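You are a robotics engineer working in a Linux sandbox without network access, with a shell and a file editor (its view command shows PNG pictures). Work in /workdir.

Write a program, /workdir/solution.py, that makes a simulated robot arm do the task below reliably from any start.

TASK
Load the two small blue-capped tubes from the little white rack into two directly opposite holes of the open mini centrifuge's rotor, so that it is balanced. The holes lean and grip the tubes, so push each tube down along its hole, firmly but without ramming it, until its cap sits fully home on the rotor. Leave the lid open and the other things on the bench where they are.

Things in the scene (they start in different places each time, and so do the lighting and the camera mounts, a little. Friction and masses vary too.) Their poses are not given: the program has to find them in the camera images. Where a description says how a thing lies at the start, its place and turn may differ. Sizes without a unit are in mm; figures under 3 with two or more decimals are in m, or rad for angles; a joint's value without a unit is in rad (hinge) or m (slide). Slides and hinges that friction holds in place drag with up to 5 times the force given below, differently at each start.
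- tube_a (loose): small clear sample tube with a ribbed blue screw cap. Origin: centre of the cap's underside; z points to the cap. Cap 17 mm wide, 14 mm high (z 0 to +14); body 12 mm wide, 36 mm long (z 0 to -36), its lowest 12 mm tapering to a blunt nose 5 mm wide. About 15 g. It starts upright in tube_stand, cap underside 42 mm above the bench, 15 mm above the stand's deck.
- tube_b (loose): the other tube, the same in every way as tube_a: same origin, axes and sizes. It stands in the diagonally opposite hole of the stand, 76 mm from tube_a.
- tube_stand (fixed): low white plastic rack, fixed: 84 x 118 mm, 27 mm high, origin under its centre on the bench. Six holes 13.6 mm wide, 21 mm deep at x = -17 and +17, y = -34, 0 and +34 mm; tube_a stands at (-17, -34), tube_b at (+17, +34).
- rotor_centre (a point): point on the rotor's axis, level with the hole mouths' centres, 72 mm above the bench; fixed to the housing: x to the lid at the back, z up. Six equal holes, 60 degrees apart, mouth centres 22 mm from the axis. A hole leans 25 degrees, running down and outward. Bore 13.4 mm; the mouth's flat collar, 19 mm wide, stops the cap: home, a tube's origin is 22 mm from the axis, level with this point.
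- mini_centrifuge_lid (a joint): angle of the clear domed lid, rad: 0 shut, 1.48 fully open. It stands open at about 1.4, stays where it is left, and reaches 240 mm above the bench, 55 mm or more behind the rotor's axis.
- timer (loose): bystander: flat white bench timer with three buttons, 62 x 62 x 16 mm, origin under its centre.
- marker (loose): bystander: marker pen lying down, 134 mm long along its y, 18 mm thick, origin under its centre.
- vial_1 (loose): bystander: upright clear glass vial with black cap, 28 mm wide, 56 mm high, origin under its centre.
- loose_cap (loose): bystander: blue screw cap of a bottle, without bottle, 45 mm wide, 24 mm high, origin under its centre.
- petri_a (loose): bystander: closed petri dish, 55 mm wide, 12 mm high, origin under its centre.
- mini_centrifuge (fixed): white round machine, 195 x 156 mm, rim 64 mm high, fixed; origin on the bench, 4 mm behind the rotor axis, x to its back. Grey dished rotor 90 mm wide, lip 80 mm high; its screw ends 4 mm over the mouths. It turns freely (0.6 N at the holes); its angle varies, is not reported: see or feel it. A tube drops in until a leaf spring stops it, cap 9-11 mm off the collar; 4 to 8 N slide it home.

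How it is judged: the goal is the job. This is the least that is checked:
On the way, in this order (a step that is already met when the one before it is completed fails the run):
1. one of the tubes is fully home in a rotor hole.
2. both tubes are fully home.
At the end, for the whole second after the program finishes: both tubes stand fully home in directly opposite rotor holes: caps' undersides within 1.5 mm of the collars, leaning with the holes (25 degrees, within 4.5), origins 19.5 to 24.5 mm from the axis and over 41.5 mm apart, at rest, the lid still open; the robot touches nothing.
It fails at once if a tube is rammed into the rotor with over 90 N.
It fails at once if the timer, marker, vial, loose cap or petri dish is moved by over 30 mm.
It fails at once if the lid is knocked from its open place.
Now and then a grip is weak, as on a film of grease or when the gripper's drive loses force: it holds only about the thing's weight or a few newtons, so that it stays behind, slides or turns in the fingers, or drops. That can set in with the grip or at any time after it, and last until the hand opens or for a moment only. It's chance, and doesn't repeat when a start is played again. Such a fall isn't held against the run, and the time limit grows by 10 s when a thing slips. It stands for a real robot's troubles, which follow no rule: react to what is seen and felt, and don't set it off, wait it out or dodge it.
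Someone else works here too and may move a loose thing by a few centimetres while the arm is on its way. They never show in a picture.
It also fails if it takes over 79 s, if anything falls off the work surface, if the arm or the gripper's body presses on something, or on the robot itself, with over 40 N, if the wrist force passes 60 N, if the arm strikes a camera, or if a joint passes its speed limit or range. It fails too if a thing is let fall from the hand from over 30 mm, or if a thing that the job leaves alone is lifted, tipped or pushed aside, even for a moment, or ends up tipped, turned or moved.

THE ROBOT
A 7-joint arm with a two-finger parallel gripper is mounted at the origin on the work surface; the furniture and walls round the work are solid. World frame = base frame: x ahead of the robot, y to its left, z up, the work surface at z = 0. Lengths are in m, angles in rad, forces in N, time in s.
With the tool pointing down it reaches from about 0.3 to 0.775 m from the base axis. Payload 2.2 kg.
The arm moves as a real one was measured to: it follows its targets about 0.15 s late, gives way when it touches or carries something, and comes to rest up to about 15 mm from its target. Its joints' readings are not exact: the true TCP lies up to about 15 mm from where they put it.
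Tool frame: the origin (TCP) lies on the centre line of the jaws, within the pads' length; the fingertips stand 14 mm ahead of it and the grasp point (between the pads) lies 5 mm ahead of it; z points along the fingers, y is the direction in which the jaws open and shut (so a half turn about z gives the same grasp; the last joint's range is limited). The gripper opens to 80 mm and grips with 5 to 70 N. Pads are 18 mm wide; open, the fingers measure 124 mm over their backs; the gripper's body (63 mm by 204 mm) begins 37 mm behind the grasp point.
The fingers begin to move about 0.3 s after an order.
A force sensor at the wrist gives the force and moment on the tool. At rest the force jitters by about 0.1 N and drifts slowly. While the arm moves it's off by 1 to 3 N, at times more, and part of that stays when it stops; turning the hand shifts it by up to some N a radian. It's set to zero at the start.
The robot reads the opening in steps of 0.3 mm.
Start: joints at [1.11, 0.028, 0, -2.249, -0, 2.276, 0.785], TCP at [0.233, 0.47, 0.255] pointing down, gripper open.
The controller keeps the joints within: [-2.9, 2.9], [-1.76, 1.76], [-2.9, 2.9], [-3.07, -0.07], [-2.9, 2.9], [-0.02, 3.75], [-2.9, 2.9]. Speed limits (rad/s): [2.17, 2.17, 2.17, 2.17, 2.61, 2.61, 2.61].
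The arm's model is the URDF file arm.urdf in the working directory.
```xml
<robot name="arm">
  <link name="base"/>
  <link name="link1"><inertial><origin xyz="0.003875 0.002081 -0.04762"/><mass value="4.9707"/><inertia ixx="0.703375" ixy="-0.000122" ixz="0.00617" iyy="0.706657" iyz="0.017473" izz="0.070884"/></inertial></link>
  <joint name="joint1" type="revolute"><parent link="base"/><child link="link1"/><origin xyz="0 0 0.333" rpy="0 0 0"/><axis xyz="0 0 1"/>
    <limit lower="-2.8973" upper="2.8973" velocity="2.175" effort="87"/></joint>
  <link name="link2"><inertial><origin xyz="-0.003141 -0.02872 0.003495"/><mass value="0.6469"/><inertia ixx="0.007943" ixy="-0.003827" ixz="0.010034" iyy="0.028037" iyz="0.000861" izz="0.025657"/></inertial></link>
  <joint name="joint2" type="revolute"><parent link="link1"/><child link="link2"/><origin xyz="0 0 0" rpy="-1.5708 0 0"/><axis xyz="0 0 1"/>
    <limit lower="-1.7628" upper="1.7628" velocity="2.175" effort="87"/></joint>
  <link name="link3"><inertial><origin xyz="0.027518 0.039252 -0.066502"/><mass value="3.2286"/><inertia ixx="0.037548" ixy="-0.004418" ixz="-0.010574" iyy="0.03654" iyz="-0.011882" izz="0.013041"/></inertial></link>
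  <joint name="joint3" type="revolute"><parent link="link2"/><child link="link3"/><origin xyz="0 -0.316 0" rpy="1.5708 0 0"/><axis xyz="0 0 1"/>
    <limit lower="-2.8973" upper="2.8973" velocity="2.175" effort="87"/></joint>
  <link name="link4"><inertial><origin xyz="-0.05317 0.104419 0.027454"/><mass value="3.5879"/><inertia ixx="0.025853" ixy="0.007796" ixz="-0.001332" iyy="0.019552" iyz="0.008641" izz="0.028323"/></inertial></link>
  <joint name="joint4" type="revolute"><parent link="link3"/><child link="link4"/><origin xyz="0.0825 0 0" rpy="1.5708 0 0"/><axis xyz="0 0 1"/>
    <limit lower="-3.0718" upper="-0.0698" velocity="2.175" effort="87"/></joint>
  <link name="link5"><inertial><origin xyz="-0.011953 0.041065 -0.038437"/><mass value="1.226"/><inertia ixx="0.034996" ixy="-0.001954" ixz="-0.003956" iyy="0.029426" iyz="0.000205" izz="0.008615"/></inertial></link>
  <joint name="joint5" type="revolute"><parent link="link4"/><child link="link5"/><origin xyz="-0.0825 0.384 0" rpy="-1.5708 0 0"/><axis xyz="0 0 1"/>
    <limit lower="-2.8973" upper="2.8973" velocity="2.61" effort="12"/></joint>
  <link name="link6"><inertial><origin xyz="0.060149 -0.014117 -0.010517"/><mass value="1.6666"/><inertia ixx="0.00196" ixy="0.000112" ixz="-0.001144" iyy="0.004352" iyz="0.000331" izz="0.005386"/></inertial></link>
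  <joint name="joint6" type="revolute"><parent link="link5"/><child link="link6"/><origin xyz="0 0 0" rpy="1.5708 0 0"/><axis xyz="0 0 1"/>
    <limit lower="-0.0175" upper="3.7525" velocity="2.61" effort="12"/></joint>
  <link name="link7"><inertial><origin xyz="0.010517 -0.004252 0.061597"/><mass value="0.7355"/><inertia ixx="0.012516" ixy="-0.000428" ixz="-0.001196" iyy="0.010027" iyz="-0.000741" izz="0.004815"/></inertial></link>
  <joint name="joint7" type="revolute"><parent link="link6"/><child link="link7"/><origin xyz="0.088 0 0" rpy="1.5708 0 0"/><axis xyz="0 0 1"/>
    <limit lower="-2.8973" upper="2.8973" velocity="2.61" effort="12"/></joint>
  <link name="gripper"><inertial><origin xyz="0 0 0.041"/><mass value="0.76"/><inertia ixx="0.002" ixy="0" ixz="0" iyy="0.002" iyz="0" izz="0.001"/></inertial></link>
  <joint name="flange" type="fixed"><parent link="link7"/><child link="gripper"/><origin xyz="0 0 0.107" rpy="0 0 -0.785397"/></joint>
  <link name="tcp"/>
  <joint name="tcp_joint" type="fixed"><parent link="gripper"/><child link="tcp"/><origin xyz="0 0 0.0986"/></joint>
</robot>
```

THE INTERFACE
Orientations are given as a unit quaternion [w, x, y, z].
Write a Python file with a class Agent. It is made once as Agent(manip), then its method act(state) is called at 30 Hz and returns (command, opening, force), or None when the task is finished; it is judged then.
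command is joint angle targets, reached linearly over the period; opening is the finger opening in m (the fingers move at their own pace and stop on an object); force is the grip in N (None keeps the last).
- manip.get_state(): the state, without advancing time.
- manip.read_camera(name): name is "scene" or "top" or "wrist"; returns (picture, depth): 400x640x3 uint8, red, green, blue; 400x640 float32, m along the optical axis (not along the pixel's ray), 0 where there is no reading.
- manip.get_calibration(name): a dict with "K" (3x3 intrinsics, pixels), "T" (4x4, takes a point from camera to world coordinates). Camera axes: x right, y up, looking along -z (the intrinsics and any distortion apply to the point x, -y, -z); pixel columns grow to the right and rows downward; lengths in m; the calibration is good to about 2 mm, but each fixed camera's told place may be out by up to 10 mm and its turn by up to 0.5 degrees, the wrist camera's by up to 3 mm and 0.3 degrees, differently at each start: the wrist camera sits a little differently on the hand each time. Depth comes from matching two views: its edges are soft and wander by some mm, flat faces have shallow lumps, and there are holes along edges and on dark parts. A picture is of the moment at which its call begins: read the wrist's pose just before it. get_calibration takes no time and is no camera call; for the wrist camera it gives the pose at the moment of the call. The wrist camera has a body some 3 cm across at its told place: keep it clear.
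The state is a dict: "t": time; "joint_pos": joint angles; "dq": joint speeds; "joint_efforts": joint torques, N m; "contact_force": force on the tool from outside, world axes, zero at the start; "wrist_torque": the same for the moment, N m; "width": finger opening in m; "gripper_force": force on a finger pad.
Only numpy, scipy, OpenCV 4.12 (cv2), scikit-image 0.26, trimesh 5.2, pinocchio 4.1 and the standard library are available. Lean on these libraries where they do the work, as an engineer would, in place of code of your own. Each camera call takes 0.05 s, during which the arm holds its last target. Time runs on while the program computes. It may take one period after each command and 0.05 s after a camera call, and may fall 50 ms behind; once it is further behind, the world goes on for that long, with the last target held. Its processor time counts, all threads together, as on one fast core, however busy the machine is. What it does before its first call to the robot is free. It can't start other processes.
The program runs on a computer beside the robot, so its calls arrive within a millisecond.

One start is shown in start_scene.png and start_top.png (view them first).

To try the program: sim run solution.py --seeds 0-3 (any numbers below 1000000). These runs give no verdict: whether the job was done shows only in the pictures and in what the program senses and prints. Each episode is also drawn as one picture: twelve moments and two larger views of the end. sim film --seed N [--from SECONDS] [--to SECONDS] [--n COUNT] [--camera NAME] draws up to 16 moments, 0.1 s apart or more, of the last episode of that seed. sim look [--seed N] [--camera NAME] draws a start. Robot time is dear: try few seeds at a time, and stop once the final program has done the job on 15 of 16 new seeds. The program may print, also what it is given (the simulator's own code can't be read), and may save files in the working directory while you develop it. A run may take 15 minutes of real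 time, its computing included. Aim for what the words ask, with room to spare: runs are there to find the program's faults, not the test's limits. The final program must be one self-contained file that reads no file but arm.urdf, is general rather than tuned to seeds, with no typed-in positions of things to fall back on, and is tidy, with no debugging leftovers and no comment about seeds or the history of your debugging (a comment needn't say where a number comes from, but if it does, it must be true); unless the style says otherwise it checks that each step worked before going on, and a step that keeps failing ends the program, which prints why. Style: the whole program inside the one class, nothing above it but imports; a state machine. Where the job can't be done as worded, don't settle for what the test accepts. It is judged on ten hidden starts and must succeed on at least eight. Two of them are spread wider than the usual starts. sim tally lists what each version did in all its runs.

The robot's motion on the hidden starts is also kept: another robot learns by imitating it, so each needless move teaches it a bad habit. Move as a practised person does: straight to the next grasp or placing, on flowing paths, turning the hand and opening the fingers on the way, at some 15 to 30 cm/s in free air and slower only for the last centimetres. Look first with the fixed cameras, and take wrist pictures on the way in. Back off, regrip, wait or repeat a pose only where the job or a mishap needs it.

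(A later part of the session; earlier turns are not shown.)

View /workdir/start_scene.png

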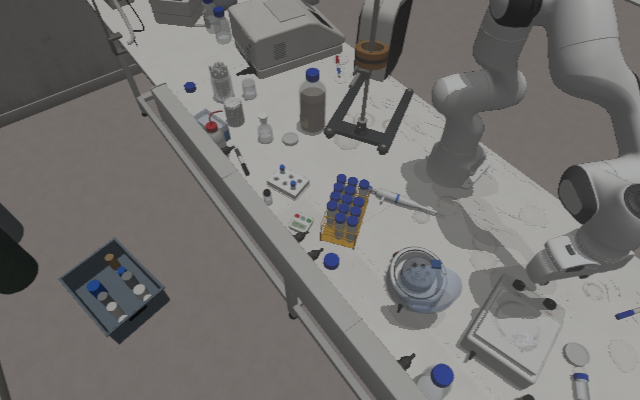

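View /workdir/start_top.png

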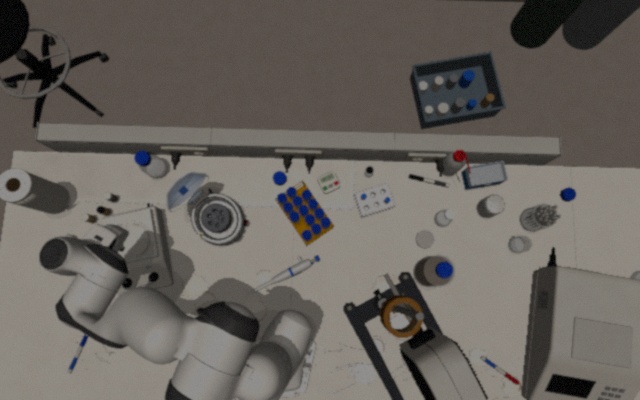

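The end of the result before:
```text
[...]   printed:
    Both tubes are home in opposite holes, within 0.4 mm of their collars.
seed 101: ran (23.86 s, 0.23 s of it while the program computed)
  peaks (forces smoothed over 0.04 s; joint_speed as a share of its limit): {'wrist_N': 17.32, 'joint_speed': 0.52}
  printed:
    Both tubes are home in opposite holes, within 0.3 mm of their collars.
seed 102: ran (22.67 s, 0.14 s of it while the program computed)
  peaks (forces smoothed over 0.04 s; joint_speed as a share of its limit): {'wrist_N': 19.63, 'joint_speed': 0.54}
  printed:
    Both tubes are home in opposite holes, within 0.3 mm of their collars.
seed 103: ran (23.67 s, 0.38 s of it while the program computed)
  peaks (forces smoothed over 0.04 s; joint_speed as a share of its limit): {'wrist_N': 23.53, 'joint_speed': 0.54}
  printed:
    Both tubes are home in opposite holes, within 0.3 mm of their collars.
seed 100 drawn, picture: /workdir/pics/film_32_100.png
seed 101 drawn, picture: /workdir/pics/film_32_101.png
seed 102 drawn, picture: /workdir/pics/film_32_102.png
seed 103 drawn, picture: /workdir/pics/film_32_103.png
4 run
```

```bash
cd /workdir && cat > dev/ends.py <<'E'
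import sys
from c import *
L=[]
for s in sys.argv[1:]:
    i=cv2.imread(sorted(glob.glob('pics/film_*_%s.png'%s))[-1]);x=np.hstack([i[675:,100:500],i[775:,660:1060].repeat(1,0)[:350].copy() if 0 else i[675:,660:1060]]);cv2.putText(x,s,(5,30),0,1,(0,0,255),2);L.append(x)
cv2.imwrite('pics/s.png',grid(L,2))
E
python dev/ends.py 100 101 102 103
```

View /workdir/pics/s.png

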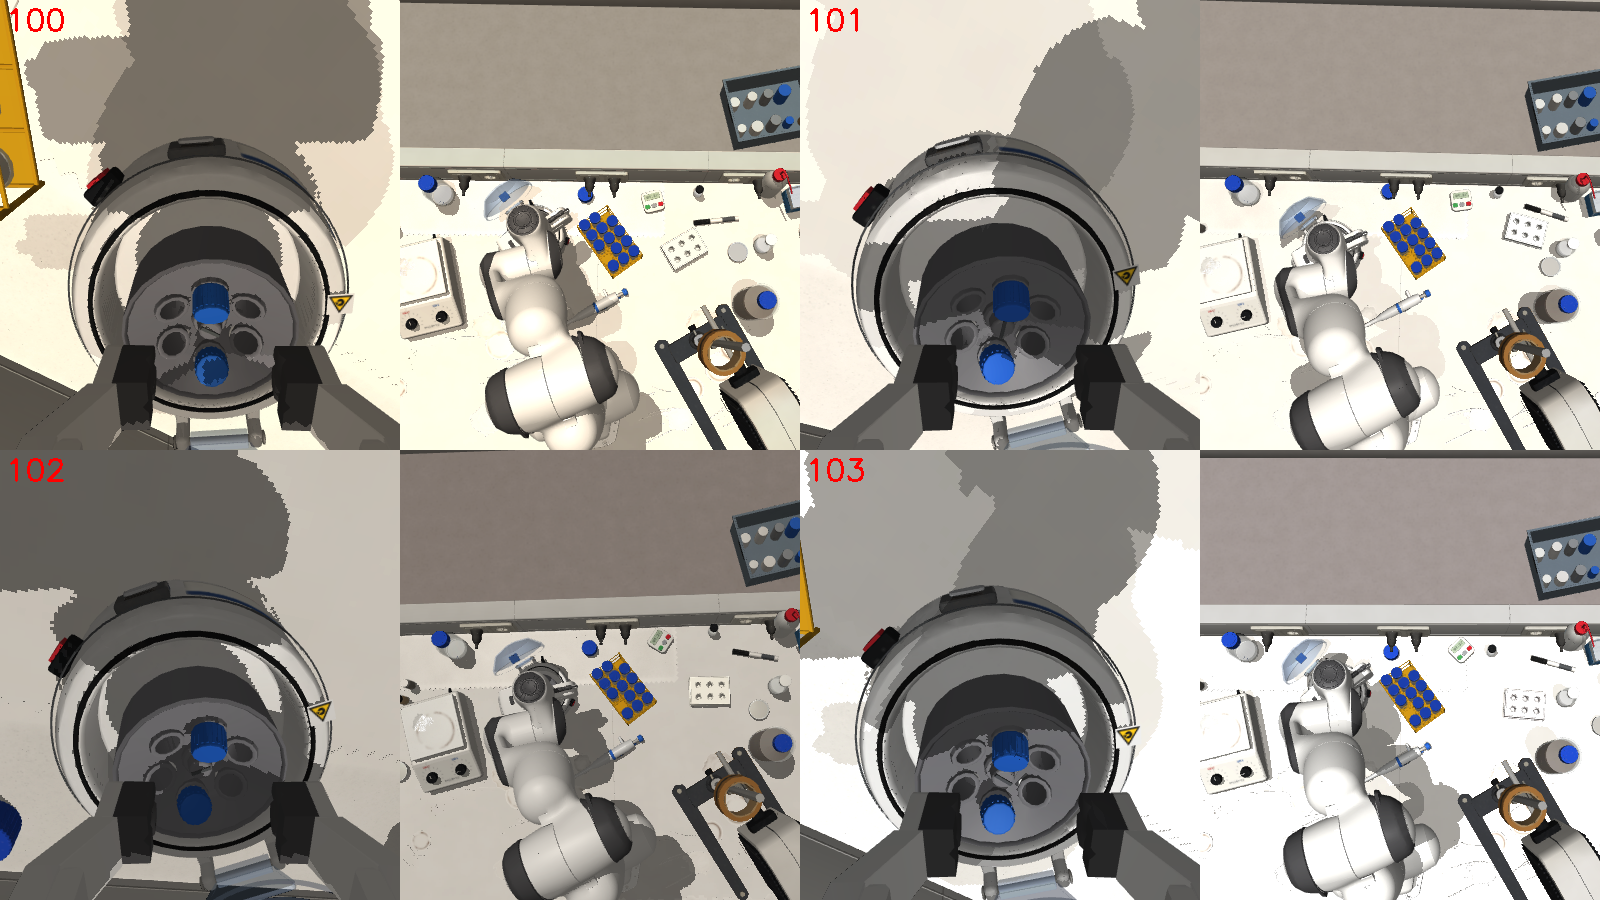

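```bash
cd /workdir && sim run solution.py --seeds 104-107; python dev/ends.py 104 105 106 107
```

View /workdir/pics/s.png

```text
seed 104: ran (24.27 s, 0.14 s of it while the program computed)
  peaks (forces smoothed over 0.04 s; joint_speed as a share of its limit): {'wrist_N': 16.87, 'joint_speed': 0.45}
  printed:
    Both tubes are home in opposite holes, within 0.1 mm of their collars.
seed 105: ran (23.87 s, 0.28 s of it while the program computed)
  peaks (forces smoothed over 0.04 s; joint_speed as a share of its limit): {'wrist_N': 20.07, 'joint_speed': 0.53}
  printed:
    Both tubes are home in opposite holes, within 0.1 mm of their collars.
seed 106: stopped at 13.72 s: the arm or the gripper's body pressed on something with over 40 N (arm wrist2 on overhead_stirrer_c9) (13.72 s, 0.14 s of it while the program computed)
  peaks (forces smoothed over 0.04 s; joint_speed as a share of its limit): {'wrist_N': 20.37, 'joint_speed': 0.65}
seed 107: ran (22.72 s, 0.15 s of it while the program computed)
  peaks (forces smoothed over 0.04 s; joint_speed as a share of its limit): {'wrist_N': 17.6, 'joint_speed': 0.54}
  printed:
    Both tubes are home in opposite holes, within 0.3 mm of their collars.
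seed 104 drawn, picture: /workdir/pics/film_36_104.png
seed 105 drawn, picture: /workdir/pics/film_36_105.png
seed 106 drawn, picture: /workdir/pics/film_36_106.png
seed 107 drawn, picture: /workdir/pics/film_36_107.png
4 run
```

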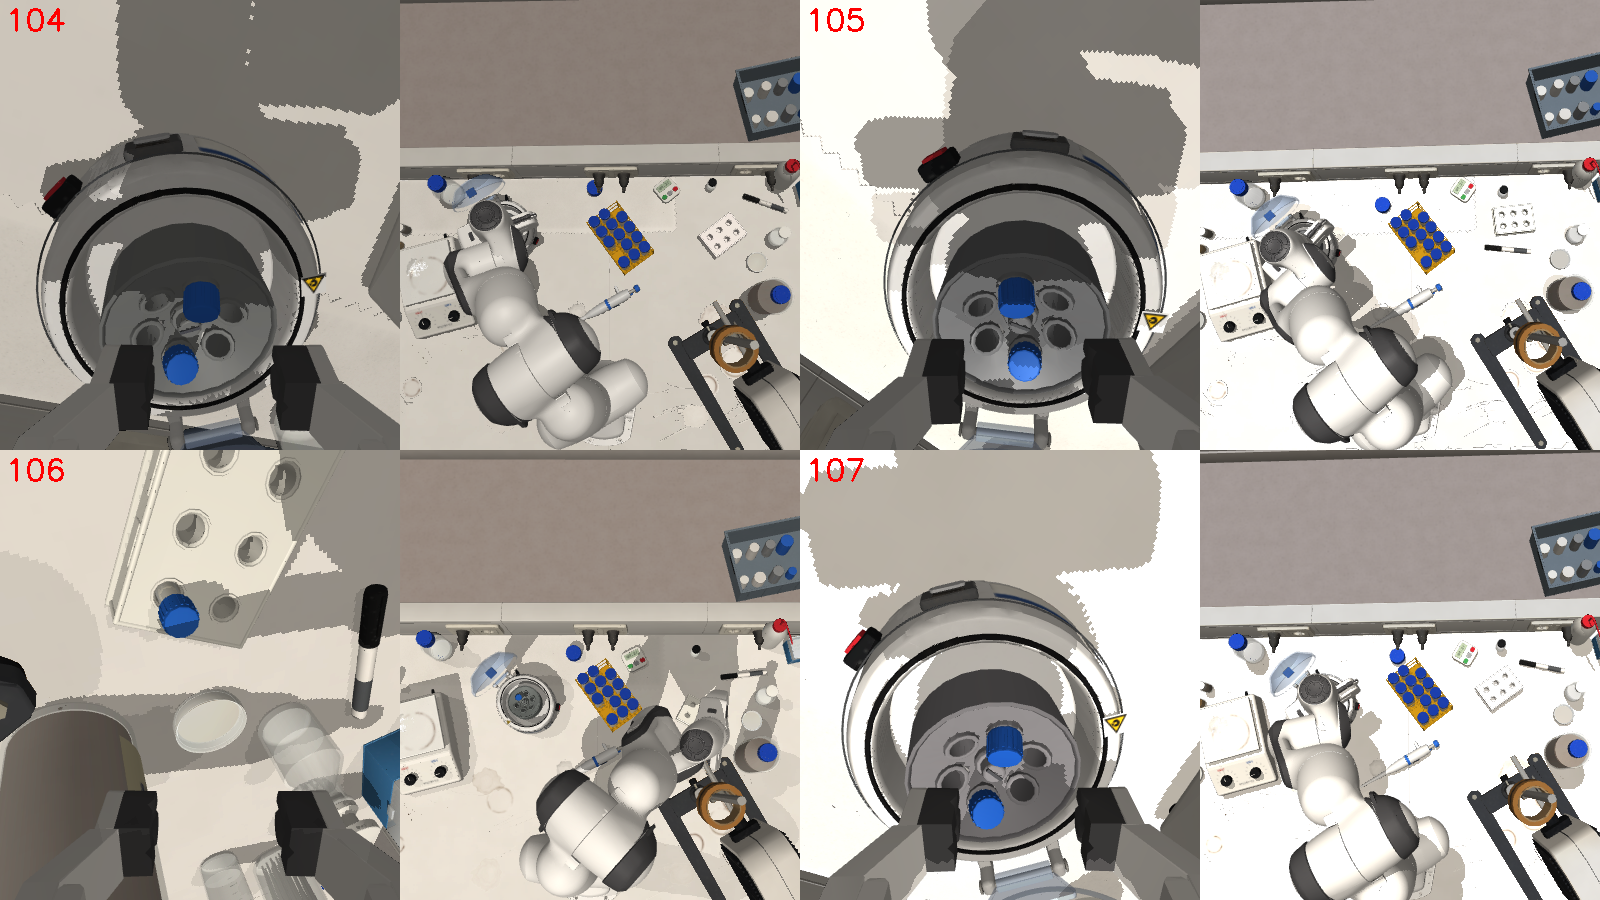

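```bash
cd /workdir && cat dev/probe0.py; sim run dev/probe0.py --seeds 106; cat > dev/bar.py <<'E'
import sys;sys.path.insert(0,'.')
from c import *
from off import M
from solution import Agent
L=[]
for f in sorted(glob.glob('data/start*')):
    d=pickle.load(open(f,'rb'));a=Agent(M(d));im=np.full((330,660,3),255,'u1')
    for k in range(0,330,50):
        cv2.line(im,(0,k),(660,k),(220,)*3);cv2.line(im,(k,0),(k,330),(220,)*3);cv2.line(im,(330+k,0),(330+k,330),(220,)*3)
    for cam,col in(('scene',(255,0,0)),('top',(0,0,255))):
        P=a.look_from(cam).points.reshape(-1,3);P=P[(abs(P[:,0]-.2)<.15)&(abs(P[:,1]+.27)<.11)&(P[:,2]>.15)&(P[:,2]<.48)]
        for p in P:
            cv2.circle(im,(int((p[0]-.05)*1e3),int((.48-p[2])*1e3)),1,col,-1);cv2.circle(im,(330+int((p[0]-.05)*1e3),int((-.1-p[1])*1e3)),1,col,-1)
    cv2.putText(im,f[11:18],(200,20),0,.6,(0,0,0));L.append(im)
L.append(cv2.resize(np.hstack([d['scene'][0][0:160,290:450,::-1],cm(a.look_from('scene').points[0:160,290:450,2],0,.5)]),(660,330),interpolation=0))
L.append(cv2.resize(np.hstack([d['top'][0][250:330,360:440,::-1],cm(a.look_from('top').points[250:330,360:440,2],0,.5)]),(660,330),interpolation=0))
cv2.imwrite('pics/s.png',grid(L,3));print(d['scene'][2]['T'][:3,3],d['top'][2]['T'][:3,3])
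E
python dev/bar.py; ls -t data | head -2
```

View /workdir/pics/s.png

```text
import numpy as np, pickle, time, os
class Agent:
    def __init__(s, m):
        s.m=m
    def act(s, st):
        d={'state':st}
        for n in ('scene','top','wrist'):
            c=s.m.get_calibration(n); i,z=s.m.read_camera(n); d[n]=(i,z,c)
        k=str(int(abs(d['top'][2]['T'][0,3])*1e7))
        pickle.dump(d,open('/workdir/data/start_%s.pkl'%k,'wb'))
        print(k); 
        print(st)
        for n in ('scene','top','wrist'): print(n,d[n][2])
        return None
seed 106: ran (1.45 s)
  peaks (forces smoothed over 0.04 s; joint_speed as a share of its limit): {'wrist_N': 0.05, 'joint_speed': 0.0}
  printed:
    1523738
    {'t': 0.0, 'joint_pos': array([ 1.10990313e+00,  3.11650807e-02,  1.06219741e-04, -2.24831174e+00,
           -1.02965553e-05,  2.27639460e+00,  7.85395503e-01]), 'dq': array([-0.00102603, -0.00247548, -0.00168945,  0.00122907,  0.00026207,
            0.00225125,  0.00091826]), 'joint_efforts': array([ 2.56570453e-02, -3.00353777e+01,  5.27596765e-02,  2.12837805e+01,
            4.74854417e-01,  2.38954379e+00, -1.08920896e-01]), 'contact_force': array([0., 0., 0.]), 'wrist_torque': array([0.00410771, 0.00790634, 0.00032195]), 'gripper_force': 0.0, 'width': 0.08063999999999999}
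    scene {'K': array([[422.06152334,   0.        , 312.08182774],
           [  0.        , 422.06152334, 202.46242062],
           [  0.        ,   0.        ,   1.        ]]), 'T': array([[-0.77994865, -0.5000521 ,  0.37633496,  0.91837643],
           [ 0.62577995, -0.61454971,  0.48034165,  0.47237998],
           [-0.00891931,  0.61014469,  0.7922398 ,  1.07729782],
           [ 0.        ,  0.        ,  0.        ,  1.        ]])}
    top {'K': array([[495.23391525,   0.        , 325.76459981],
           [  0.        , 495.23391525, 198.30539164],
           [  0.        ,   0.        ,   1.        ]]), 'T': array([[-0.00593247,  0.9797768 , -0.20000556,  0.15237389],
           [-0.99997977, -0.00535355,  0.00343527, -0.13359844],
           [ 0.00229506,  0.2000219 ,  0.97978874,  1.57442078],
           [ 0.        ,  0.        ,  0.        ,  1.        ]])}
    wrist {'K': array([[328.13414157,   0.        , 316.7452659 ],
           [  0.        , 328.13414157, 200.72401621],
           [  0.        ,   0.        ,   1.        ]]), 'T': array([[ 8.95432162e-01,  4.11940426e-01,  1.68838176e-01,
             2.66574694e-01],
           [-4.45197815e-01,  8.28869647e-01,  3.38783137e-01,
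             5.45919122e-01],
           [-3.86369244e-04, -3.78523704e-01,  9.25591517e-01,
             3.30668238e-01],
           [ 0.00000000e+00,  0.00000000e+00,  0.00000000e+00,
             1.00000000e+00]])}
1 run
[0.8992 0.4578 1.0551] [ 0.1897 -0.0951  1.5826]
start_1523738.pkl
run_1743535.txt
```

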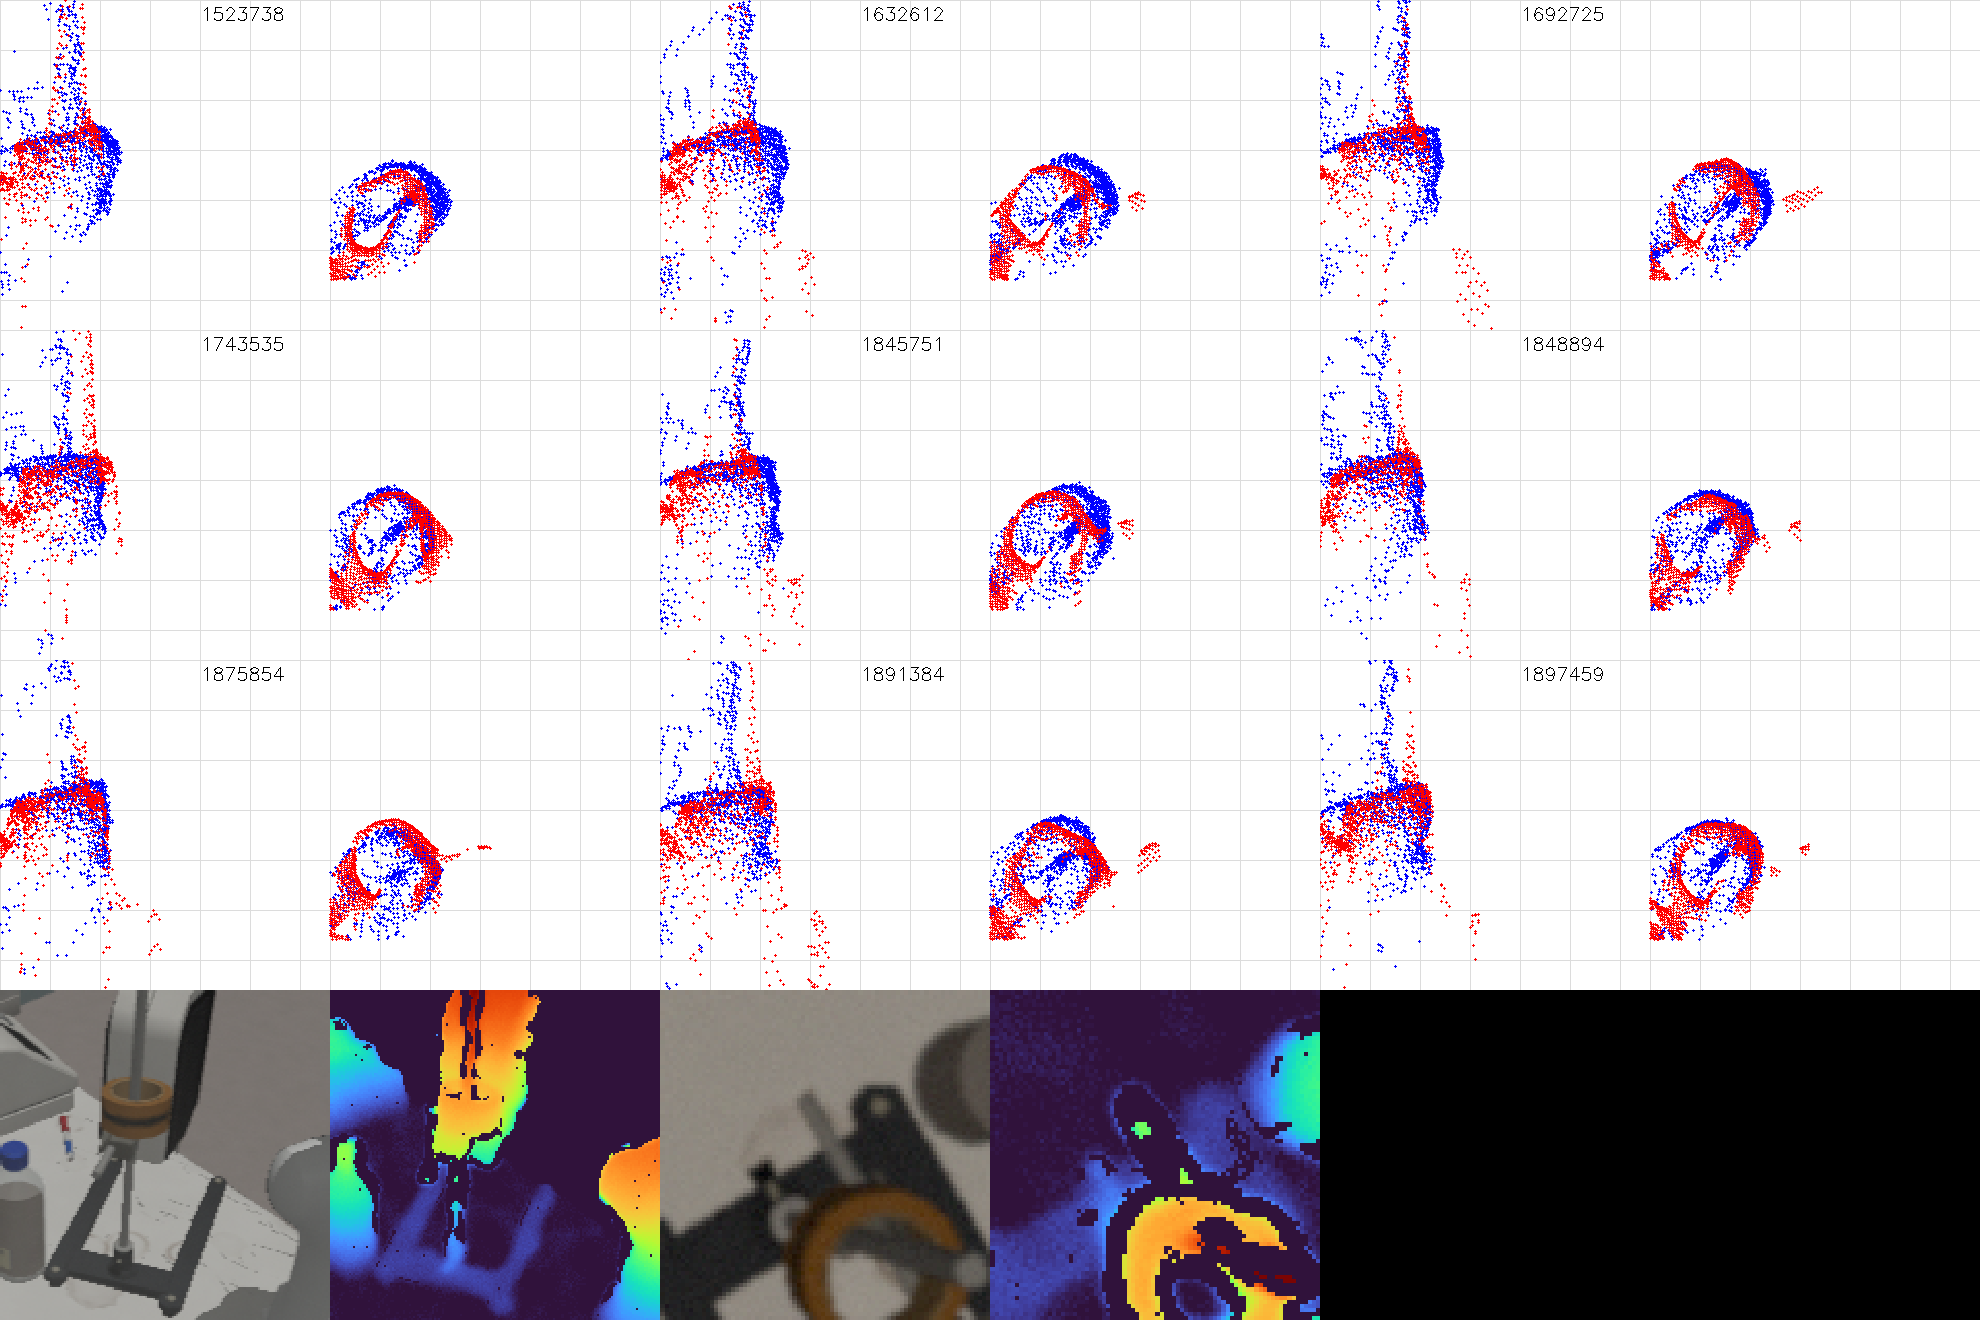

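```bash
cd /workdir && cat > dev/bar2.py <<'E'
import sys;sys.path.insert(0,'.')
from c import *
from off import M
from solution import Agent
from scipy import ndimage as nd
import time
def starts():
    D={}
    for f in sorted(glob.glob('data/run_*.pkl')):
        r=pickle.load(open(f,'rb'));d={'state':r['pics'][0]['st']}
        for p in r['pics'][::-1]: d[p['cam']]=(p['i'],p['z'],p['c'])
        D[f[9:16]]=d
    for f in sorted(glob.glob('data/start*')): D[f[11:18]]=pickle.load(open(f,'rb'))
    return D
if __name__=='__main__':
    D=starts();pickle.dump(D,open('data/all.pkl','wb'));a=Agent(M(D['1897459']));R=[]
    for cam,u in(('top',(395.4,275)),('scene',(335.6,89.3))):
        v=a.look_from(cam);R.append((v.camera.translation,a.unit(v.camera.rotation@(np.linalg.solve(v.intrinsics,[*u,1])*[1,-1,-1]))))
    t=np.linalg.lstsq(np.c_[R[0][1],-R[1][1]],R[1][0]-R[0][0],rcond=None)[0];print(R[0][0]+t[0]*R[0][1],R[1][0]+t[1]*R[1][1])
    L=[]
    for k,d in D.items():
        a=Agent(M(d));v=a.look_from('top');t=time.process_time()
        gap,idx=nd.distance_transform_edt(~(v.points[...,2]>.28),return_indices=True)
        blind=nd.binary_propagation((gap<3)&(v.depth==0),np.ones((3,3)),(v.depth==0)&(gap<32))
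        P=a.cloud(a.pixel_rays(v.intrinsics),v.depth[tuple(idx)],v.camera);t=time.process_time()-t
        Z=np.where(blind,P[...,2],v.points[...,2]);B=P[blind];print(k,len(B),round(t,3),B[np.linalg.norm(B-[.215,-.29,.3],axis=1).argmin()])
        u=a.project(np.array([.18,-.29,.3]),v.camera,v.intrinsics)[0].astype(int);s=np.s_[u[1]-50:u[1]+50,u[0]-50:u[0]+50]
        L.append(cv2.resize(np.hstack([cm(v.points[...,2][s],0,.5),cm(Z[s],0,.5)]),(480,240),interpolation=0))
    cv2.imwrite('pics/s.png',grid(L,4))
E
python dev/bar2.py
```

View /workdir/pics/s.png

```text
[ 0.2251 -0.2774  0.2819] [ 0.219  -0.2705  0.2807]
1620445 7171 0.026 [ 0.2164 -0.2908  0.2908]
1632612 7171 0.026 [ 0.2138 -0.2901  0.3036]
1633949 7641 0.027 [ 0.2155 -0.2863  0.2979]
1657434 7461 0.027 [ 0.2114 -0.284   0.2917]
1692725 7192 0.027 [ 0.2054 -0.2612  0.3079]
1743535 7315 0.027 [ 0.2163 -0.289   0.2947]
1761762 6982 0.025 [ 0.2162 -0.2902  0.2936]
1845751 7444 0.025 [ 0.2121 -0.2858  0.2944]
1848894 7271 0.026 [ 0.1936 -0.2921  0.2918]
1875854 7028 0.028 [ 0.2178 -0.29    0.299 ]
1891384 6664 0.026 [ 0.2006 -0.2859  0.2992]
1897459 7199 0.026 [ 0.2145 -0.291   0.3023]
1523738 6972 0.027 [ 0.2032 -0.2999  0.3229]
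```

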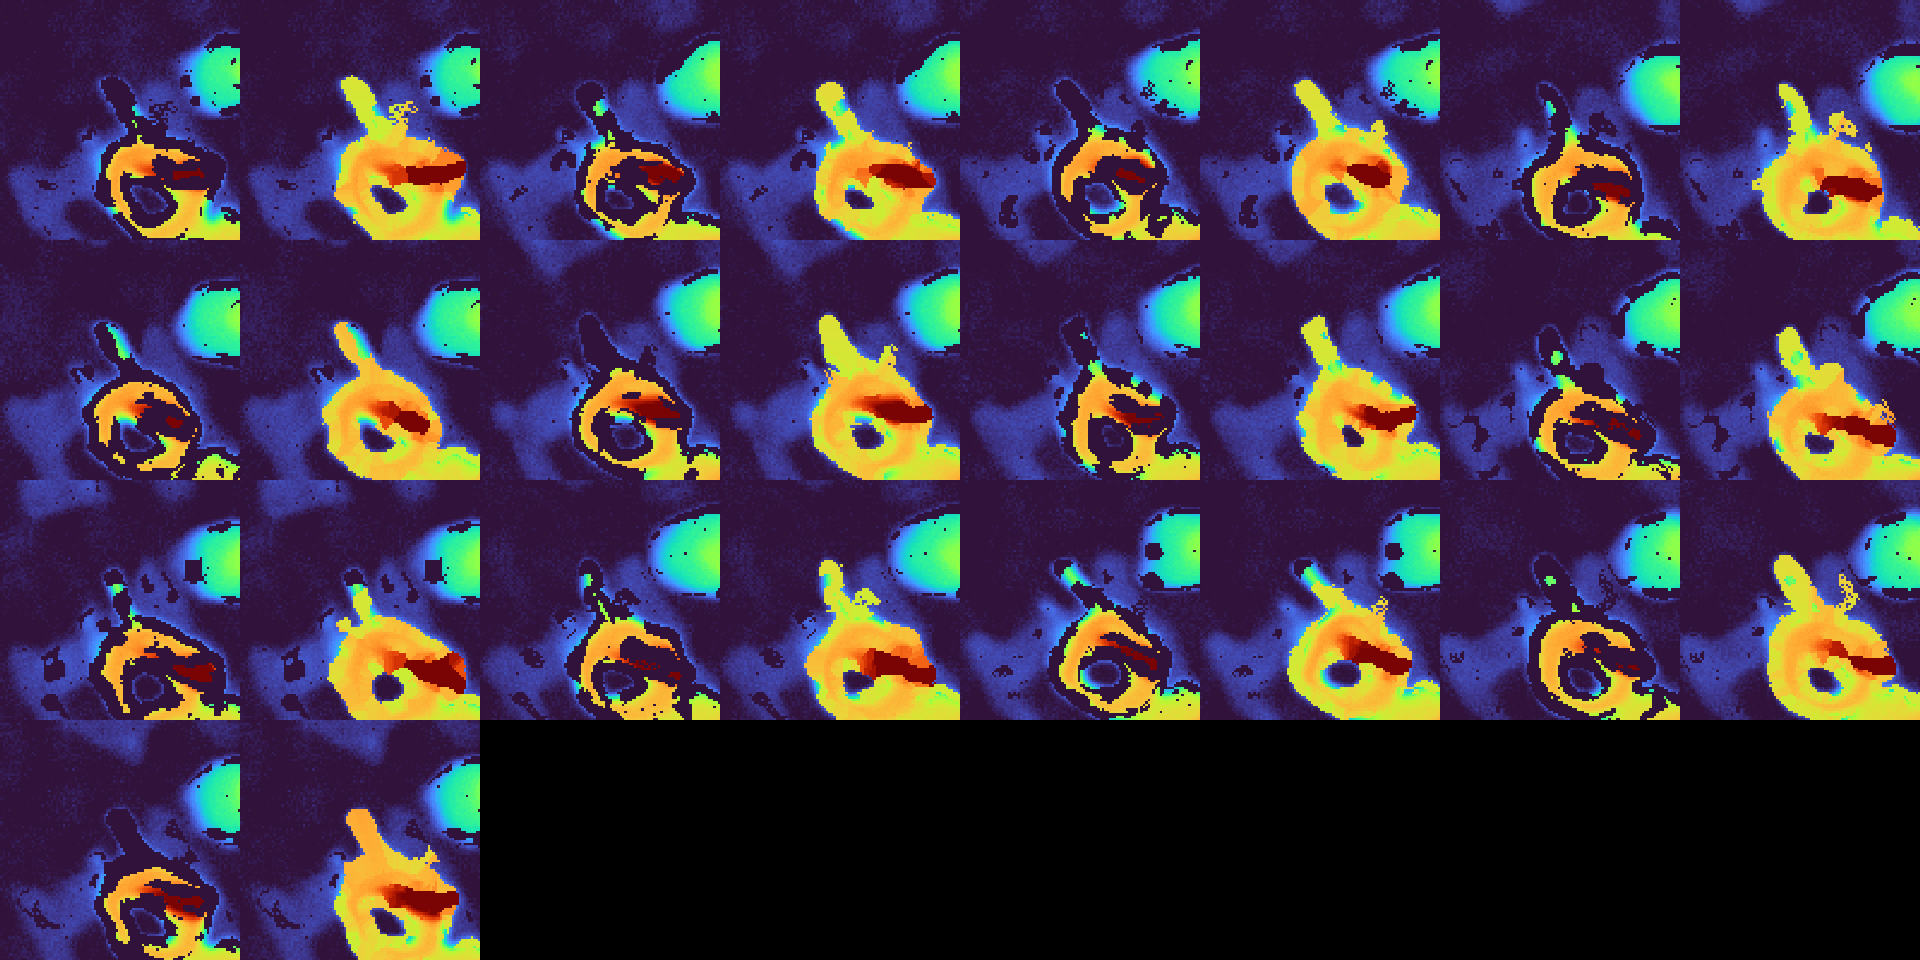

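```bash
cd /workdir && cp solution.py dev/v4.py && cat > dev/e3.py <<'E'
from ed import *
method('note_bystanders','''
    def thin_parts(self, view):
        """Guessed points for the thin parts of tall things, which leave only gaps in the depth.

        A gap that joins a tall thing is taken to be solid at that thing's height and somewhat below.
        """
        height = view.points[..., 2]
        gaps = (view.depth == 0) | ((self.edge_jump(view) > 0.04) & (height > 0.1))
        pixels_off, nearest = distance_transform_edt(~(height > 0.28), return_indices=True)
        joined = binary_propagation(gaps & (pixels_off < 3), np.ones((3, 3)), gaps & (pixels_off < 32))
        rays, depth = self.pixel_rays(view.intrinsics), view.depth[tuple(nearest)]
        return np.vstack([self.cloud(rays, depth + lower, view.camera)[joined] for lower in (0, 0.06)])

    def note_bystanders(self, view):
        """Remember what stands on the bench, and which blue things are not the tubes."""
        def thinned(points):
            points = np.unique(np.round(points[np.abs(points).max(axis=1) < 0.8] / 0.012), axis=0) * 0.012
            return points[np.linalg.norm(points[:, None] - self.racked, axis=2).min(axis=1) > 0.035]

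        self.other_blues = thinned(view.points[view.blue > 0])
        points = thinned(np.vstack([view.points[view.points[..., 2] > 0.04], self.thin_parts(view)]))
        hand = self.pose(self.target).act(-0.1 * self.UP)
        self.obstacles = points[(self.arm_room(self.target, points) > 0.08)
                                & (np.linalg.norm(points - hand, axis=1) > 0.15)]
        around = self.obstacles - self.rotor
        beside = around @ self.heading(self.lid_angle) < 0.05
        self.neighbours = around[beside & (np.abs(np.hypot(*around[:, :2].T) - 0.135) < 0.04) & (around[:, 2] > 0)]
''')
edit('import uniform_filter1d','import binary_propagation, distance_transform_edt, uniform_filter1d')
E
python dev/e3.py; cat > dev/kin2.py <<'E'
# ideal-servo replay on the saved starts (own obstacle maps), with the real and with shifted racks; clearance to the true bar/rod
import sys;sys.path.insert(0,'.')
from c import *
from off import M
import io,contextlib,importlib
from multiprocessing import Pool
Agent=importlib.import_module(sys.argv[2] if len(sys.argv)>2 else 'solution').Agent
D=pickle.load(open('data/all.pkl','rb'));KEYS=sorted(D)
BAR=np.linspace([.14,-.31,.281],[.222,-.274,.281],12);ROD=np.linspace([.13,-.298,.3],[.13,-.298,.65],30)
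class K(Agent):
    def get_state(s): return s.st
    def look(s): s.st=dict(s.st,t=s.st['t']+.05)
    def find_racked(s,v,n,b): return [n]
    def find_held(s,v): return True
    def seat_gap(s,v,h): return 0.
    def find_rotor(s,v): s.rotor_views+=1
    def plan_order(s,p):
        s.manip=s;O=s.obstacles;s.obstacles=O=O[(np.hypot(*(O-np.mean(p,0))[:,:2].T)>.09)|(O[:,2]>.07)];r=s.r
        while r:
            c=np.array([r.uniform(.32,.53),r.uniform(-.39,-.23),.042]);h=s.heading(np.radians(r.uniform(20,120)))*.038;p=sorted([c+h,c-h],key=lambda p:np.linalg.norm(p-s.rotor))
            if min(np.hypot(*(O[O[:,2]<.2]-x)[:,:2].T).min() for x in p)>.06:break
        s.c=np.mean(p,0);return super().plan_order(p)
def one(n,full=False):
    k=KEYS[n%len(KEYS)];d=D[k];a=K(M(d));a.r=np.random.default_rng(n) if n>=len(KEYS) else None
    a.st=dict(d['state']);T=[];Q=[]
    with contextlib.redirect_stdout(io.StringIO()):
      while a.act(a.st) is not None:
        w_=a.st['width']+np.clip(max(a.opening,.0144)-a.st['width'],-.003,.003)
        a.st=dict(a.st,t=a.st['t']+1/30,joint_pos=a.target,width=w_,gripper_force=50);T.append(a.st['t']);Q.append(a.target)
    T=np.array(T);Q=np.array(Q);V=np.diff(Q,axis=0)/np.diff(T)[:,None];O=a.obstacles;O=O[(O[:,1]<-.13)&(O[:,1]>-.65)&(O[:,0]>.05)]
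    if full: return a,T,Q
    room=lambda P:[min(a.arm_room(q,P).min(),a.hand_room(a.pose(q),P)) for q in Q[::3]]
    b=room(BAR);o=room(O);rim=a.lid_rim()
    return np.r_[n,int(k[:4]),a.c[:2],T[-1],abs(V).max(),Q[:,3].min(),min(b)*1e3-7,T[3*np.argmin(b)],min(room(ROD))*1e3,min(o)*1e3,T[3*np.argmin(o)],min(a.hand_room(a.pose(q),rim) for q in Q[::2])*1e3]
if __name__=='__main__':
    R=np.array(Pool(4).map(one,range(int(sys.argv[1])),1));np.set_printoptions(precision=2,linewidth=260,threshold=99999)
    print('n key cx cy T v q4 bar t rod obst t lid');print(R[:len(KEYS)]);print(R.min(0));print(R.max(0));R=R[len(KEYS):]
    print(R[(R[:,7]<18)|(R[:,9]<15)|(R[:,10]<8)|(R[:,12]<5)|(R[:,6]<-2.97)])
E
export OPENBLAS_NUM_THREADS=1; python dev/kin2.py 13 v4; python dev/kin2.py 260
```

```text
n key cx cy T v q4 bar t rod obst t lid
[[   0.   1523.      0.35   -0.31   22.65    1.37   -2.85   -1.24   13.78   49.99   35.39   14.68   10.63]
 [   1.   1620.      0.44   -0.26   22.22    1.22   -2.84   43.89   13.88   37.59   39.58   13.88    0.89]
 [   2.   1632.      0.43   -0.34   23.65    1.32   -2.8     4.67   15.18   47.52   40.4     4.28   12.1 ]
 [   3.   1633.      0.52   -0.38   23.78    0.99   -2.81   59.05   15.78   46.97   15.32   15.48   10.88]
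 [   4.   1657.      0.39   -0.27   23.15    1.4    -2.81    7.11   14.18   77.27   36.27   14.98   12.86]
 [   5.   1692.      0.39   -0.24   21.65    1.4    -2.78   32.87   15.13   77.75   29.98   13.08   10.58]
 [   6.   1743.      0.35   -0.29   22.97    1.4    -2.87    6.44   15.78   75.15   49.01   14.93   12.48]
 [   7.   1761.      0.37   -0.29   22.02    1.4    -2.85   -0.37   13.38   73.22   35.62   13.38   10.49]
 [   8.   1845.      0.48   -0.36   23.48    1.14   -2.78   18.57   15.08   49.37   31.57    4.38   12.88]
 [   9.   1848.      0.34   -0.26   23.18    1.41   -2.85   29.32    4.08   84.78   45.82    4.08   10.13]
 [  10.   1875.      0.39   -0.32   22.78    1.4    -2.84    4.09   13.88   58.14   35.98   14.78   10.89]
 [  11.   1891.      0.52   -0.34   22.88    1.36   -2.82   57.05   15.08   48.71   18.95   15.58   12.96]
 [  12.   1897.      0.45   -0.34   23.55    1.14   -2.8     0.07   15.38   38.98   33.2     3.98   10.21]]
[   0.   1523.      0.34   -0.38   21.65    0.99   -2.87   -1.24    4.08   37.59   15.32    3.98    0.89]
[  12.   1897.      0.52   -0.24   23.78    1.41   -2.78   59.05   15.78   84.78   49.01   15.58   12.96]
[]
n key cx cy T v q4 bar t rod obst t lid
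[[   0.   1523.      0.35   -0.31   23.42    1.41   -2.84   36.3     2.88   74.75   30.96   15.78   10.63]
 [   1.   1620.      0.44   -0.26   22.22    1.22   -2.84   43.89   13.88   37.59   35.24   13.88    0.89]
 [   2.   1632.      0.43   -0.34   23.62    1.32   -2.8    34.38   14.98   47.52   37.21   15.98   12.1 ]
 [   3.   1633.      0.52   -0.38   23.78    0.97   -2.81   59.05   15.78   46.97   15.32   15.48   10.88]
 [   4.   1657.      0.39   -0.27   23.15    1.4    -2.81   27.85   14.18   77.27   30.18   14.03   12.86]
 [   5.   1692.      0.39   -0.24   22.15    1.41   -2.77   62.16   14.18   77.75   55.69    3.98   10.58]
 [   6.   1743.      0.35   -0.29   23.17    1.4    -2.86   37.87    3.03   89.08   33.3    14.48   12.51]
 [   7.   1761.      0.37   -0.29   22.25    1.4    -2.85   35.72    2.88   90.06   29.88    3.13   10.49]
 [   8.   1845.      0.48   -0.36   23.48    1.14   -2.78   25.35   15.98   49.37   31.57    4.38   12.88]
 [   9.   1848.      0.34   -0.26   23.18    1.41   -2.85   29.32    4.08   84.78   38.36    4.08   10.13]
 [  10.   1875.      0.39   -0.32   22.88    1.4    -2.84   19.6    15.73   79.58   18.9    13.83   10.9 ]
 [  11.   1891.      0.52   -0.34   22.88    1.36   -2.82   57.05   15.08   48.71   18.95   15.58   12.96]
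 [  12.   1897.      0.45   -0.34   23.55    1.12   -2.8    39.78   15.38   46.19   32.63   15.88   10.21]]
[   0.   1523.      0.32   -0.39   21.38    0.84   -3.01    9.43    2.88   25.96    5.23    2.88   -4.1 ]
[ 259.   1897.      0.52   -0.23   26.87    1.69   -2.71   76.97   16.58  114.44   55.69   16.58   12.97]
[[  13.   1523.      0.37   -0.38   23.58    1.4    -2.88   14.06    2.98   57.     15.81    3.88   10.63]
 [  14.   1620.      0.49   -0.33   26.87    1.41   -2.84   40.82   16.58   77.7    32.19   16.28    0.9 ]
 [  27.   1620.      0.39   -0.24   21.88    1.22   -2.83   37.34   13.58   55.98   22.23    3.88    0.89]
 [  39.   1523.      0.43   -0.3    22.48    1.24   -2.79   13.19   13.68   38.63   23.02   13.53   10.63]
 [  40.   1620.      0.47   -0.28   22.42    1.22   -2.82   60.72   14.08   48.66   33.11   14.08    0.89]
 [  48.   1848.      0.4    -0.29   23.02    1.38   -2.81   15.76   14.08   56.89   26.48   15.83   10.13]
 [  53.   1620.      0.45   -0.29   22.55    1.27   -2.85   38.61   14.28   44.82   35.98   14.28    0.89]
 [  60.   1845.      0.39   -0.39   23.73    1.25   -2.84   10.78   14.98   47.86   19.58   14.83   12.89]
 [  63.   1891.      0.44   -0.23   21.38    1.4    -2.81   42.27   14.73   85.48   33.04    4.08    3.67]
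 [  66.   1620.      0.45   -0.31   22.62    1.22   -2.8    76.97   14.38   52.44   23.5    14.38    0.89]
 [  73.   1845.      0.42   -0.34   23.15    1.12   -2.81   14.99   16.03   47.53   24.56   14.13   12.87]
 [  76.   1891.      0.49   -0.23   21.78    1.4    -2.81   65.85   13.53  114.44   32.74    4.28   -4.1 ]
 [  79.   1620.      0.42   -0.33   22.88    1.34   -2.87   58.88    4.28   46.85   36.67    4.28    0.89]
 [  92.   1620.      0.45   -0.38   24.05    1.41   -2.89   45.57    4.38   86.72   34.81    4.08    0.89]
 [ 105.   1620.      0.45   -0.23   22.27    1.4    -2.82   43.05   13.78   37.4    32.45    3.68    0.89]
 [ 118.   1620.      0.37   -0.31   22.68    1.41   -2.86   40.26   14.48   70.51   35.28   15.38    0.89]
 [ 131.   1620.      0.46   -0.29   22.58    1.22   -2.85   39.01   14.28   38.49   35.34   14.28    0.91]
 [ 139.   1848.      0.41   -0.3    23.05    1.34   -2.8    17.55   14.08   49.58   23.91   15.93   10.13]
 [ 144.   1620.      0.34   -0.34   23.18    1.41   -2.91   23.33   14.88   61.88   20.8    14.88    0.9 ]
 [ 150.   1761.      0.32   -0.24   22.32    1.41   -2.84   12.51    5.03   90.92    5.23    4.83   10.49]
 [ 156.   1523.      0.34   -0.35   23.35    1.4    -2.89    9.43    3.08   45.91    7.78    3.68   10.63]
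 [ 157.   1620.      0.38   -0.25   21.98    1.38   -2.85   37.11   13.78   64.38   35.42   13.78    0.9 ]
 [ 164.   1845.      0.34   -0.33   23.6     1.4    -2.87   13.12   15.23   72.54   19.68   15.23   12.89]
 [ 170.   1620.      0.49   -0.24   22.08    1.25   -2.82   67.57   13.78   45.94   29.24   14.28    0.89]
 [ 183.   1620.      0.34   -0.27   22.18    1.4    -2.85   38.08    4.58   70.04   32.72    3.33    0.9 ]
 [ 184.   1632.      0.32   -0.3    23.68    1.58   -2.93   11.39    4.48   57.52   10.67    3.68   12.1 ]
 [ 196.   1620.      0.34   -0.33   23.05    1.41   -2.9    20.55   14.78   64.63   18.79   14.78    0.91]
 [ 199.   1657.      0.35   -0.3    23.9     1.4    -2.87   15.59   14.73   70.12   22.34   14.73   12.81]
 [ 209.   1620.      0.38   -0.3    22.45    1.31   -2.86   55.69    3.53   45.07   33.39   13.88    0.89]
 [ 222.   1620.      0.4    -0.28   22.05    1.22   -2.86   39.32   13.98   50.82   37.13   13.98    0.91]
 [ 230.   1848.      0.32   -0.31   25.73    1.56   -2.92   10.17   16.58   43.71   13.22   16.58   10.13]
 [ 235.   1620.      0.42   -0.38   24.25    1.41   -2.88   52.21    4.48   91.3    36.73   15.48    0.9 ]
 [ 244.   1875.      0.34   -0.32   23.85    1.41   -2.86   17.92    2.98   67.74   20.87    2.98   10.89]
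 [ 248.   1620.      0.46   -0.27   22.52    1.4    -2.83   46.22   14.18   42.51   31.32    4.68    0.89]
 [ 249.   1632.      0.33   -0.25   23.32    1.69   -3.01   15.93    2.98   65.37   20.82    3.08   12.18]]
```

```bash
cd /workdir && cat > dev/e3.py <<'E'
from ed import *
edit('''            point = np.r_[(first[-1] + share * (last[0] - first[-1]))[:2], self.TRAVEL_HEIGHT]
''','''            height = np.interp(share, [0.25, 1], [max(a[2], self.TRAVEL_HEIGHT), self.TRAVEL_HEIGHT])
            point = np.r_[(first[-1] + share * (last[0] - first[-1]))[:2], height]
''',
'''            way = [q] + [self.shift(q + share ** 2 * (onward - q), np.r_[(origin + share * span)[:2], height])
                         for share, height in ((0, 0.12), (0.04, 0.19), (0.15, 0.21), (0.3, self.TRAVEL_HEIGHT))]
            room = min(self.arm_room(step, tall).min(initial=self.hand_room(self.pose(step), near)) for step in way)
            if effort + crowding(room) < least:
                least''','''            room = 1.0
            for step in way(q):
                room = min(self.arm_room(step, tall).min(initial=room), self.hand_room(self.pose(step), near))
                if effort + crowding(room) > least:
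                    break
            else:
                least''',
'''
        distance = np.linalg.norm(self.obstacles[:, :2] - origin[:2], axis=1)
''','''
        def way(q):
            yield q
            yield self.shift(q, np.r_[origin[:2], 0.12])
            stations = (0.01, 0.17), (0.05, 0.2), (0.13, 0.213), (0.27, self.TRAVEL_HEIGHT)
            for (share, height), end in itertools.product(stations, (self.target, onward)):
                point = origin + share * (self.pose(end).translation - origin)
                yield self.shift(q + 0.8 * share * (end - q), np.r_[point[:2], height])

        distance = np.linalg.norm(self.obstacles[:, :2] - origin[:2], axis=1)
''',
'''        span = self.pose(onward).translation - origin
        haste = np.linalg.norm(span) / np.linalg.norm(self.pose(self.target).translation - origin)
''','''        coming, going = (np.linalg.norm(self.pose(end).translation - origin) for end in (self.target, onward))
''','@ [haste, 1, 2]','@ [going / coming, 1, 2]',
'there and on the way out.\n        """','there and on the way in and out.\n        """',
'CLEARANCE = 0.035','CLEARANCE = 0.042')
edit('''            yield q
            yield self.shift(q, np.r_[origin[:2], 0.12])''','''            spot = self.pose(q).translation
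            yield q
            yield self.shift(q, np.r_[spot[:2], 0.12])''','point = origin + share * (self.pose(end).translation - origin)','point = spot + share * (self.pose(end).translation - spot)')
E
python dev/e3.py; cat > dev/k12.py <<'E'
import sys;sys.path.insert(0,'.')
from c import *
from off import M
from solution import Agent
import time
D=pickle.load(open('data/all.pkl','rb'))
for k,d in sorted(D.items()):
    a=Agent(M(d));a.act(d['state']);t=time.process_time();a.act(d['state']);t=time.process_time()-t;a.target=a.postures[0];t1=time.process_time();r=a.plan_at_rack(a.racked[1],1);t1=time.process_time()-t1
    print(k,round(t,2),round(t1,2),a.rotor[:2],np.degrees([a.lid_angle,a.hole_angle]).round(),[round(a.hand_room(a.pose(q),a.lid_rim())*1e3) for q in a.postures],a.postures[1].round(2),r[0].round(2),round(r[1]*1e3))
d=D['1620445'];a=Agent(M(d));a.act(d['state']);a.act(d['state'])
for an in a.hole_angle+np.radians([0,-60]):
  for w in(-1,1):
    for sl,tu in((-15,0),(-9,0),(27,np.pi),(33,np.pi)):
        c,q=a.plan_at_rotor(a.slanted_grip(np.radians(sl)),a.hole(an+tu),w);print(round(np.degrees(an)),w,sl,round(c,1),q.round(2),round(a.hand_room(a.pose(q),a.lid_rim())*1e3),np.degrees(np.arcsin(a.pose(q).rotation[:,1]@a.heading(an))).round())
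E
export OPENBLAS_NUM_THREADS=1; python dev/k12.py
```

```text
1523738 1.91 0.45 [0.382 0.182] [45. 54.] [26, 11] [ 0.43  0.03  0.02 -2.67 -0.05  2.76 -2.76] [-0.06  0.51 -0.63 -2.27 -0.05  2.37  0.04] 32
1620445 0.56 0.07 [0.422 0.162] [48. 67.] [24, 3] [ 1.2   0.15 -0.8  -2.55  0.37  2.68  2.8 ] [-0.64  0.5  -0.06 -2.1   0.57  2.28  1.39] 47
1632612 0.64 0.09 [0.394 0.262] [33. 55.] [24, 14] [ 0.66  0.14 -0.07 -2.51 -0.22  2.73 -2.32] [-0.56  0.56 -0.01 -2.3   0.57  3.37 -2.69] 42
1633949 1.44 0.11 [0.43  0.214] [46. 13.] [24, 11] [ 0.36  0.16  0.09 -2.47  0.28  2.68 -2.72] [-0.67  0.64  0.14 -2.13  0.26  3.26 -2.76] 15
1657434 1.98 0.29 [0.422 0.298] [32. 59.] [25, 16] [ 0.74  0.23 -0.11 -2.37 -0.25  2.67 -2.24] [-0.39  0.45 -0.12 -2.57  0.41  3.5  -2.34] 32
1692725 0.5 0.16 [0.416 0.182] [37. 25.] [31, 11] [ 0.41  0.1  -0.   -2.56  0.04  2.71 -2.46] [ 0.03  0.39 -0.56 -2.44 -0.58  2.66 -0.11] 58
1743535 2.95 0.41 [0.442 0.258] [37. 17.] [24, 13] [ 0.49  0.23  0.02 -2.37  0.14  2.66 -2.45] [ 0.05  0.49 -0.66 -2.37 -0.38  2.67 -0.27] 42
1761762 1.96 0.38 [0.43  0.162] [31. 23.] [31, 10] [ 0.35  0.11  0.01 -2.54  0.05  2.71 -2.5 ] [ 0.06  0.49 -0.67 -2.39 -0.53  2.8  -0.38] 44
1845751 1.11 0.17 [0.442 0.222] [50. 25.] [25, 15] [ 0.29  0.2   0.15 -2.41  0.2   2.63 -2.8 ] [-0.14  0.64 -0.53 -2.25 -0.13  3.2  -1.52] 42
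1848894 0.54 0.17 [0.396 0.262] [51. 57.] [32, 10] [ 0.55  0.15  0.04 -2.49 -0.01  2.69 -2.76] [-0.09  0.37 -0.52 -2.46 -0.55  2.6  -0.02] 42
1875854 0.93 0.5 [0.398 0.198] [29. 43.] [31, 11] [ 0.47  0.08 -0.01 -2.6  -0.06  2.73 -2.53] [ 0.08  0.58 -0.72 -2.33 -0.36  2.88 -0.64] 41
1891384 1.58 0.09 [0.396 0.158] [43. 18.] [25, 14] [ 0.21  0.04  0.16 -2.64  0.26  2.71 -2.8 ] [-0.66  0.61  0.13 -2.21  0.04  3.3  -2.56] 19
1897459 0.83 0.25 [0.418 0.25 ] [41. 64.] [24, 14] [ 0.58  0.16 -0.03 -2.48 -0.19  2.73 -2.54] [-0.41  0.55 -0.14 -2.33  0.67  3.37 -2.58] 40
67 -1 -15 19.6 [-0.49  0.15  0.8  -2.56  0.14  2.68 -2.8 ] 18 32.0
67 -1 -9 30.6 [-0.47  0.13  0.8  -2.61  0.17  2.81 -2.8 ] 21 33.0
67 -1 27 1.7 [-0.14  0.1   0.49 -2.59 -0.26  2.77 -2.8 ] 13 10.0
67 -1 33 1.7 [ 0.24  0.08  0.12 -2.67 -0.16  2.96 -2.8 ] 25 15.0
67 1 -15 0.8 [ 0.6   0.08 -0.22 -2.61  0.44  2.77  2.8 ] 24 5.0
67 1 -9 0.7 [ 0.29  0.07  0.1  -2.62  0.69  2.84  2.57] 30 5.0
67 1 27 10.1 [ 1.2   0.15 -0.8  -2.55  0.37  2.68  2.8 ] 3 -1.0
67 1 33 1.9 [ 1.23  0.13 -0.8  -2.61  0.49  2.82  2.8 ] 16 5.0
7 -1 -15 6.4 [ 0.5   0.07 -0.16 -2.64 -0.57  2.86 -2.07] 21 -25.0
7 -1 -9 3.8 [ 0.53  0.08 -0.24 -2.68 -0.73  3.02 -1.87] 22 -20.0
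7 -1 27 6.6 [-0.49  0.15  0.8  -2.56  0.19  2.69 -2.8 ] 12 -25.0
7 -1 33 5.4 [-0.43  0.12  0.78 -2.63  0.31  2.86 -2.8 ] 11 -20.0
7 1 -15 160.3 [ 1.41  0.24 -0.8  -2.7   0.8   3.23  2.8 ] 37 -42.0
7 1 -9 124.7 [ 1.42  0.23 -0.8  -2.69  0.89  3.22  2.8 ] 43 -38.0
7 1 27 113.6 [ 0.25  0.15  0.03 -2.46  0.6   2.44  2.72] 25 -46.0
7 1 33 113.8 [ 0.21  0.13  0.06 -2.49  0.76  2.49  2.58] 37 -46.0
```

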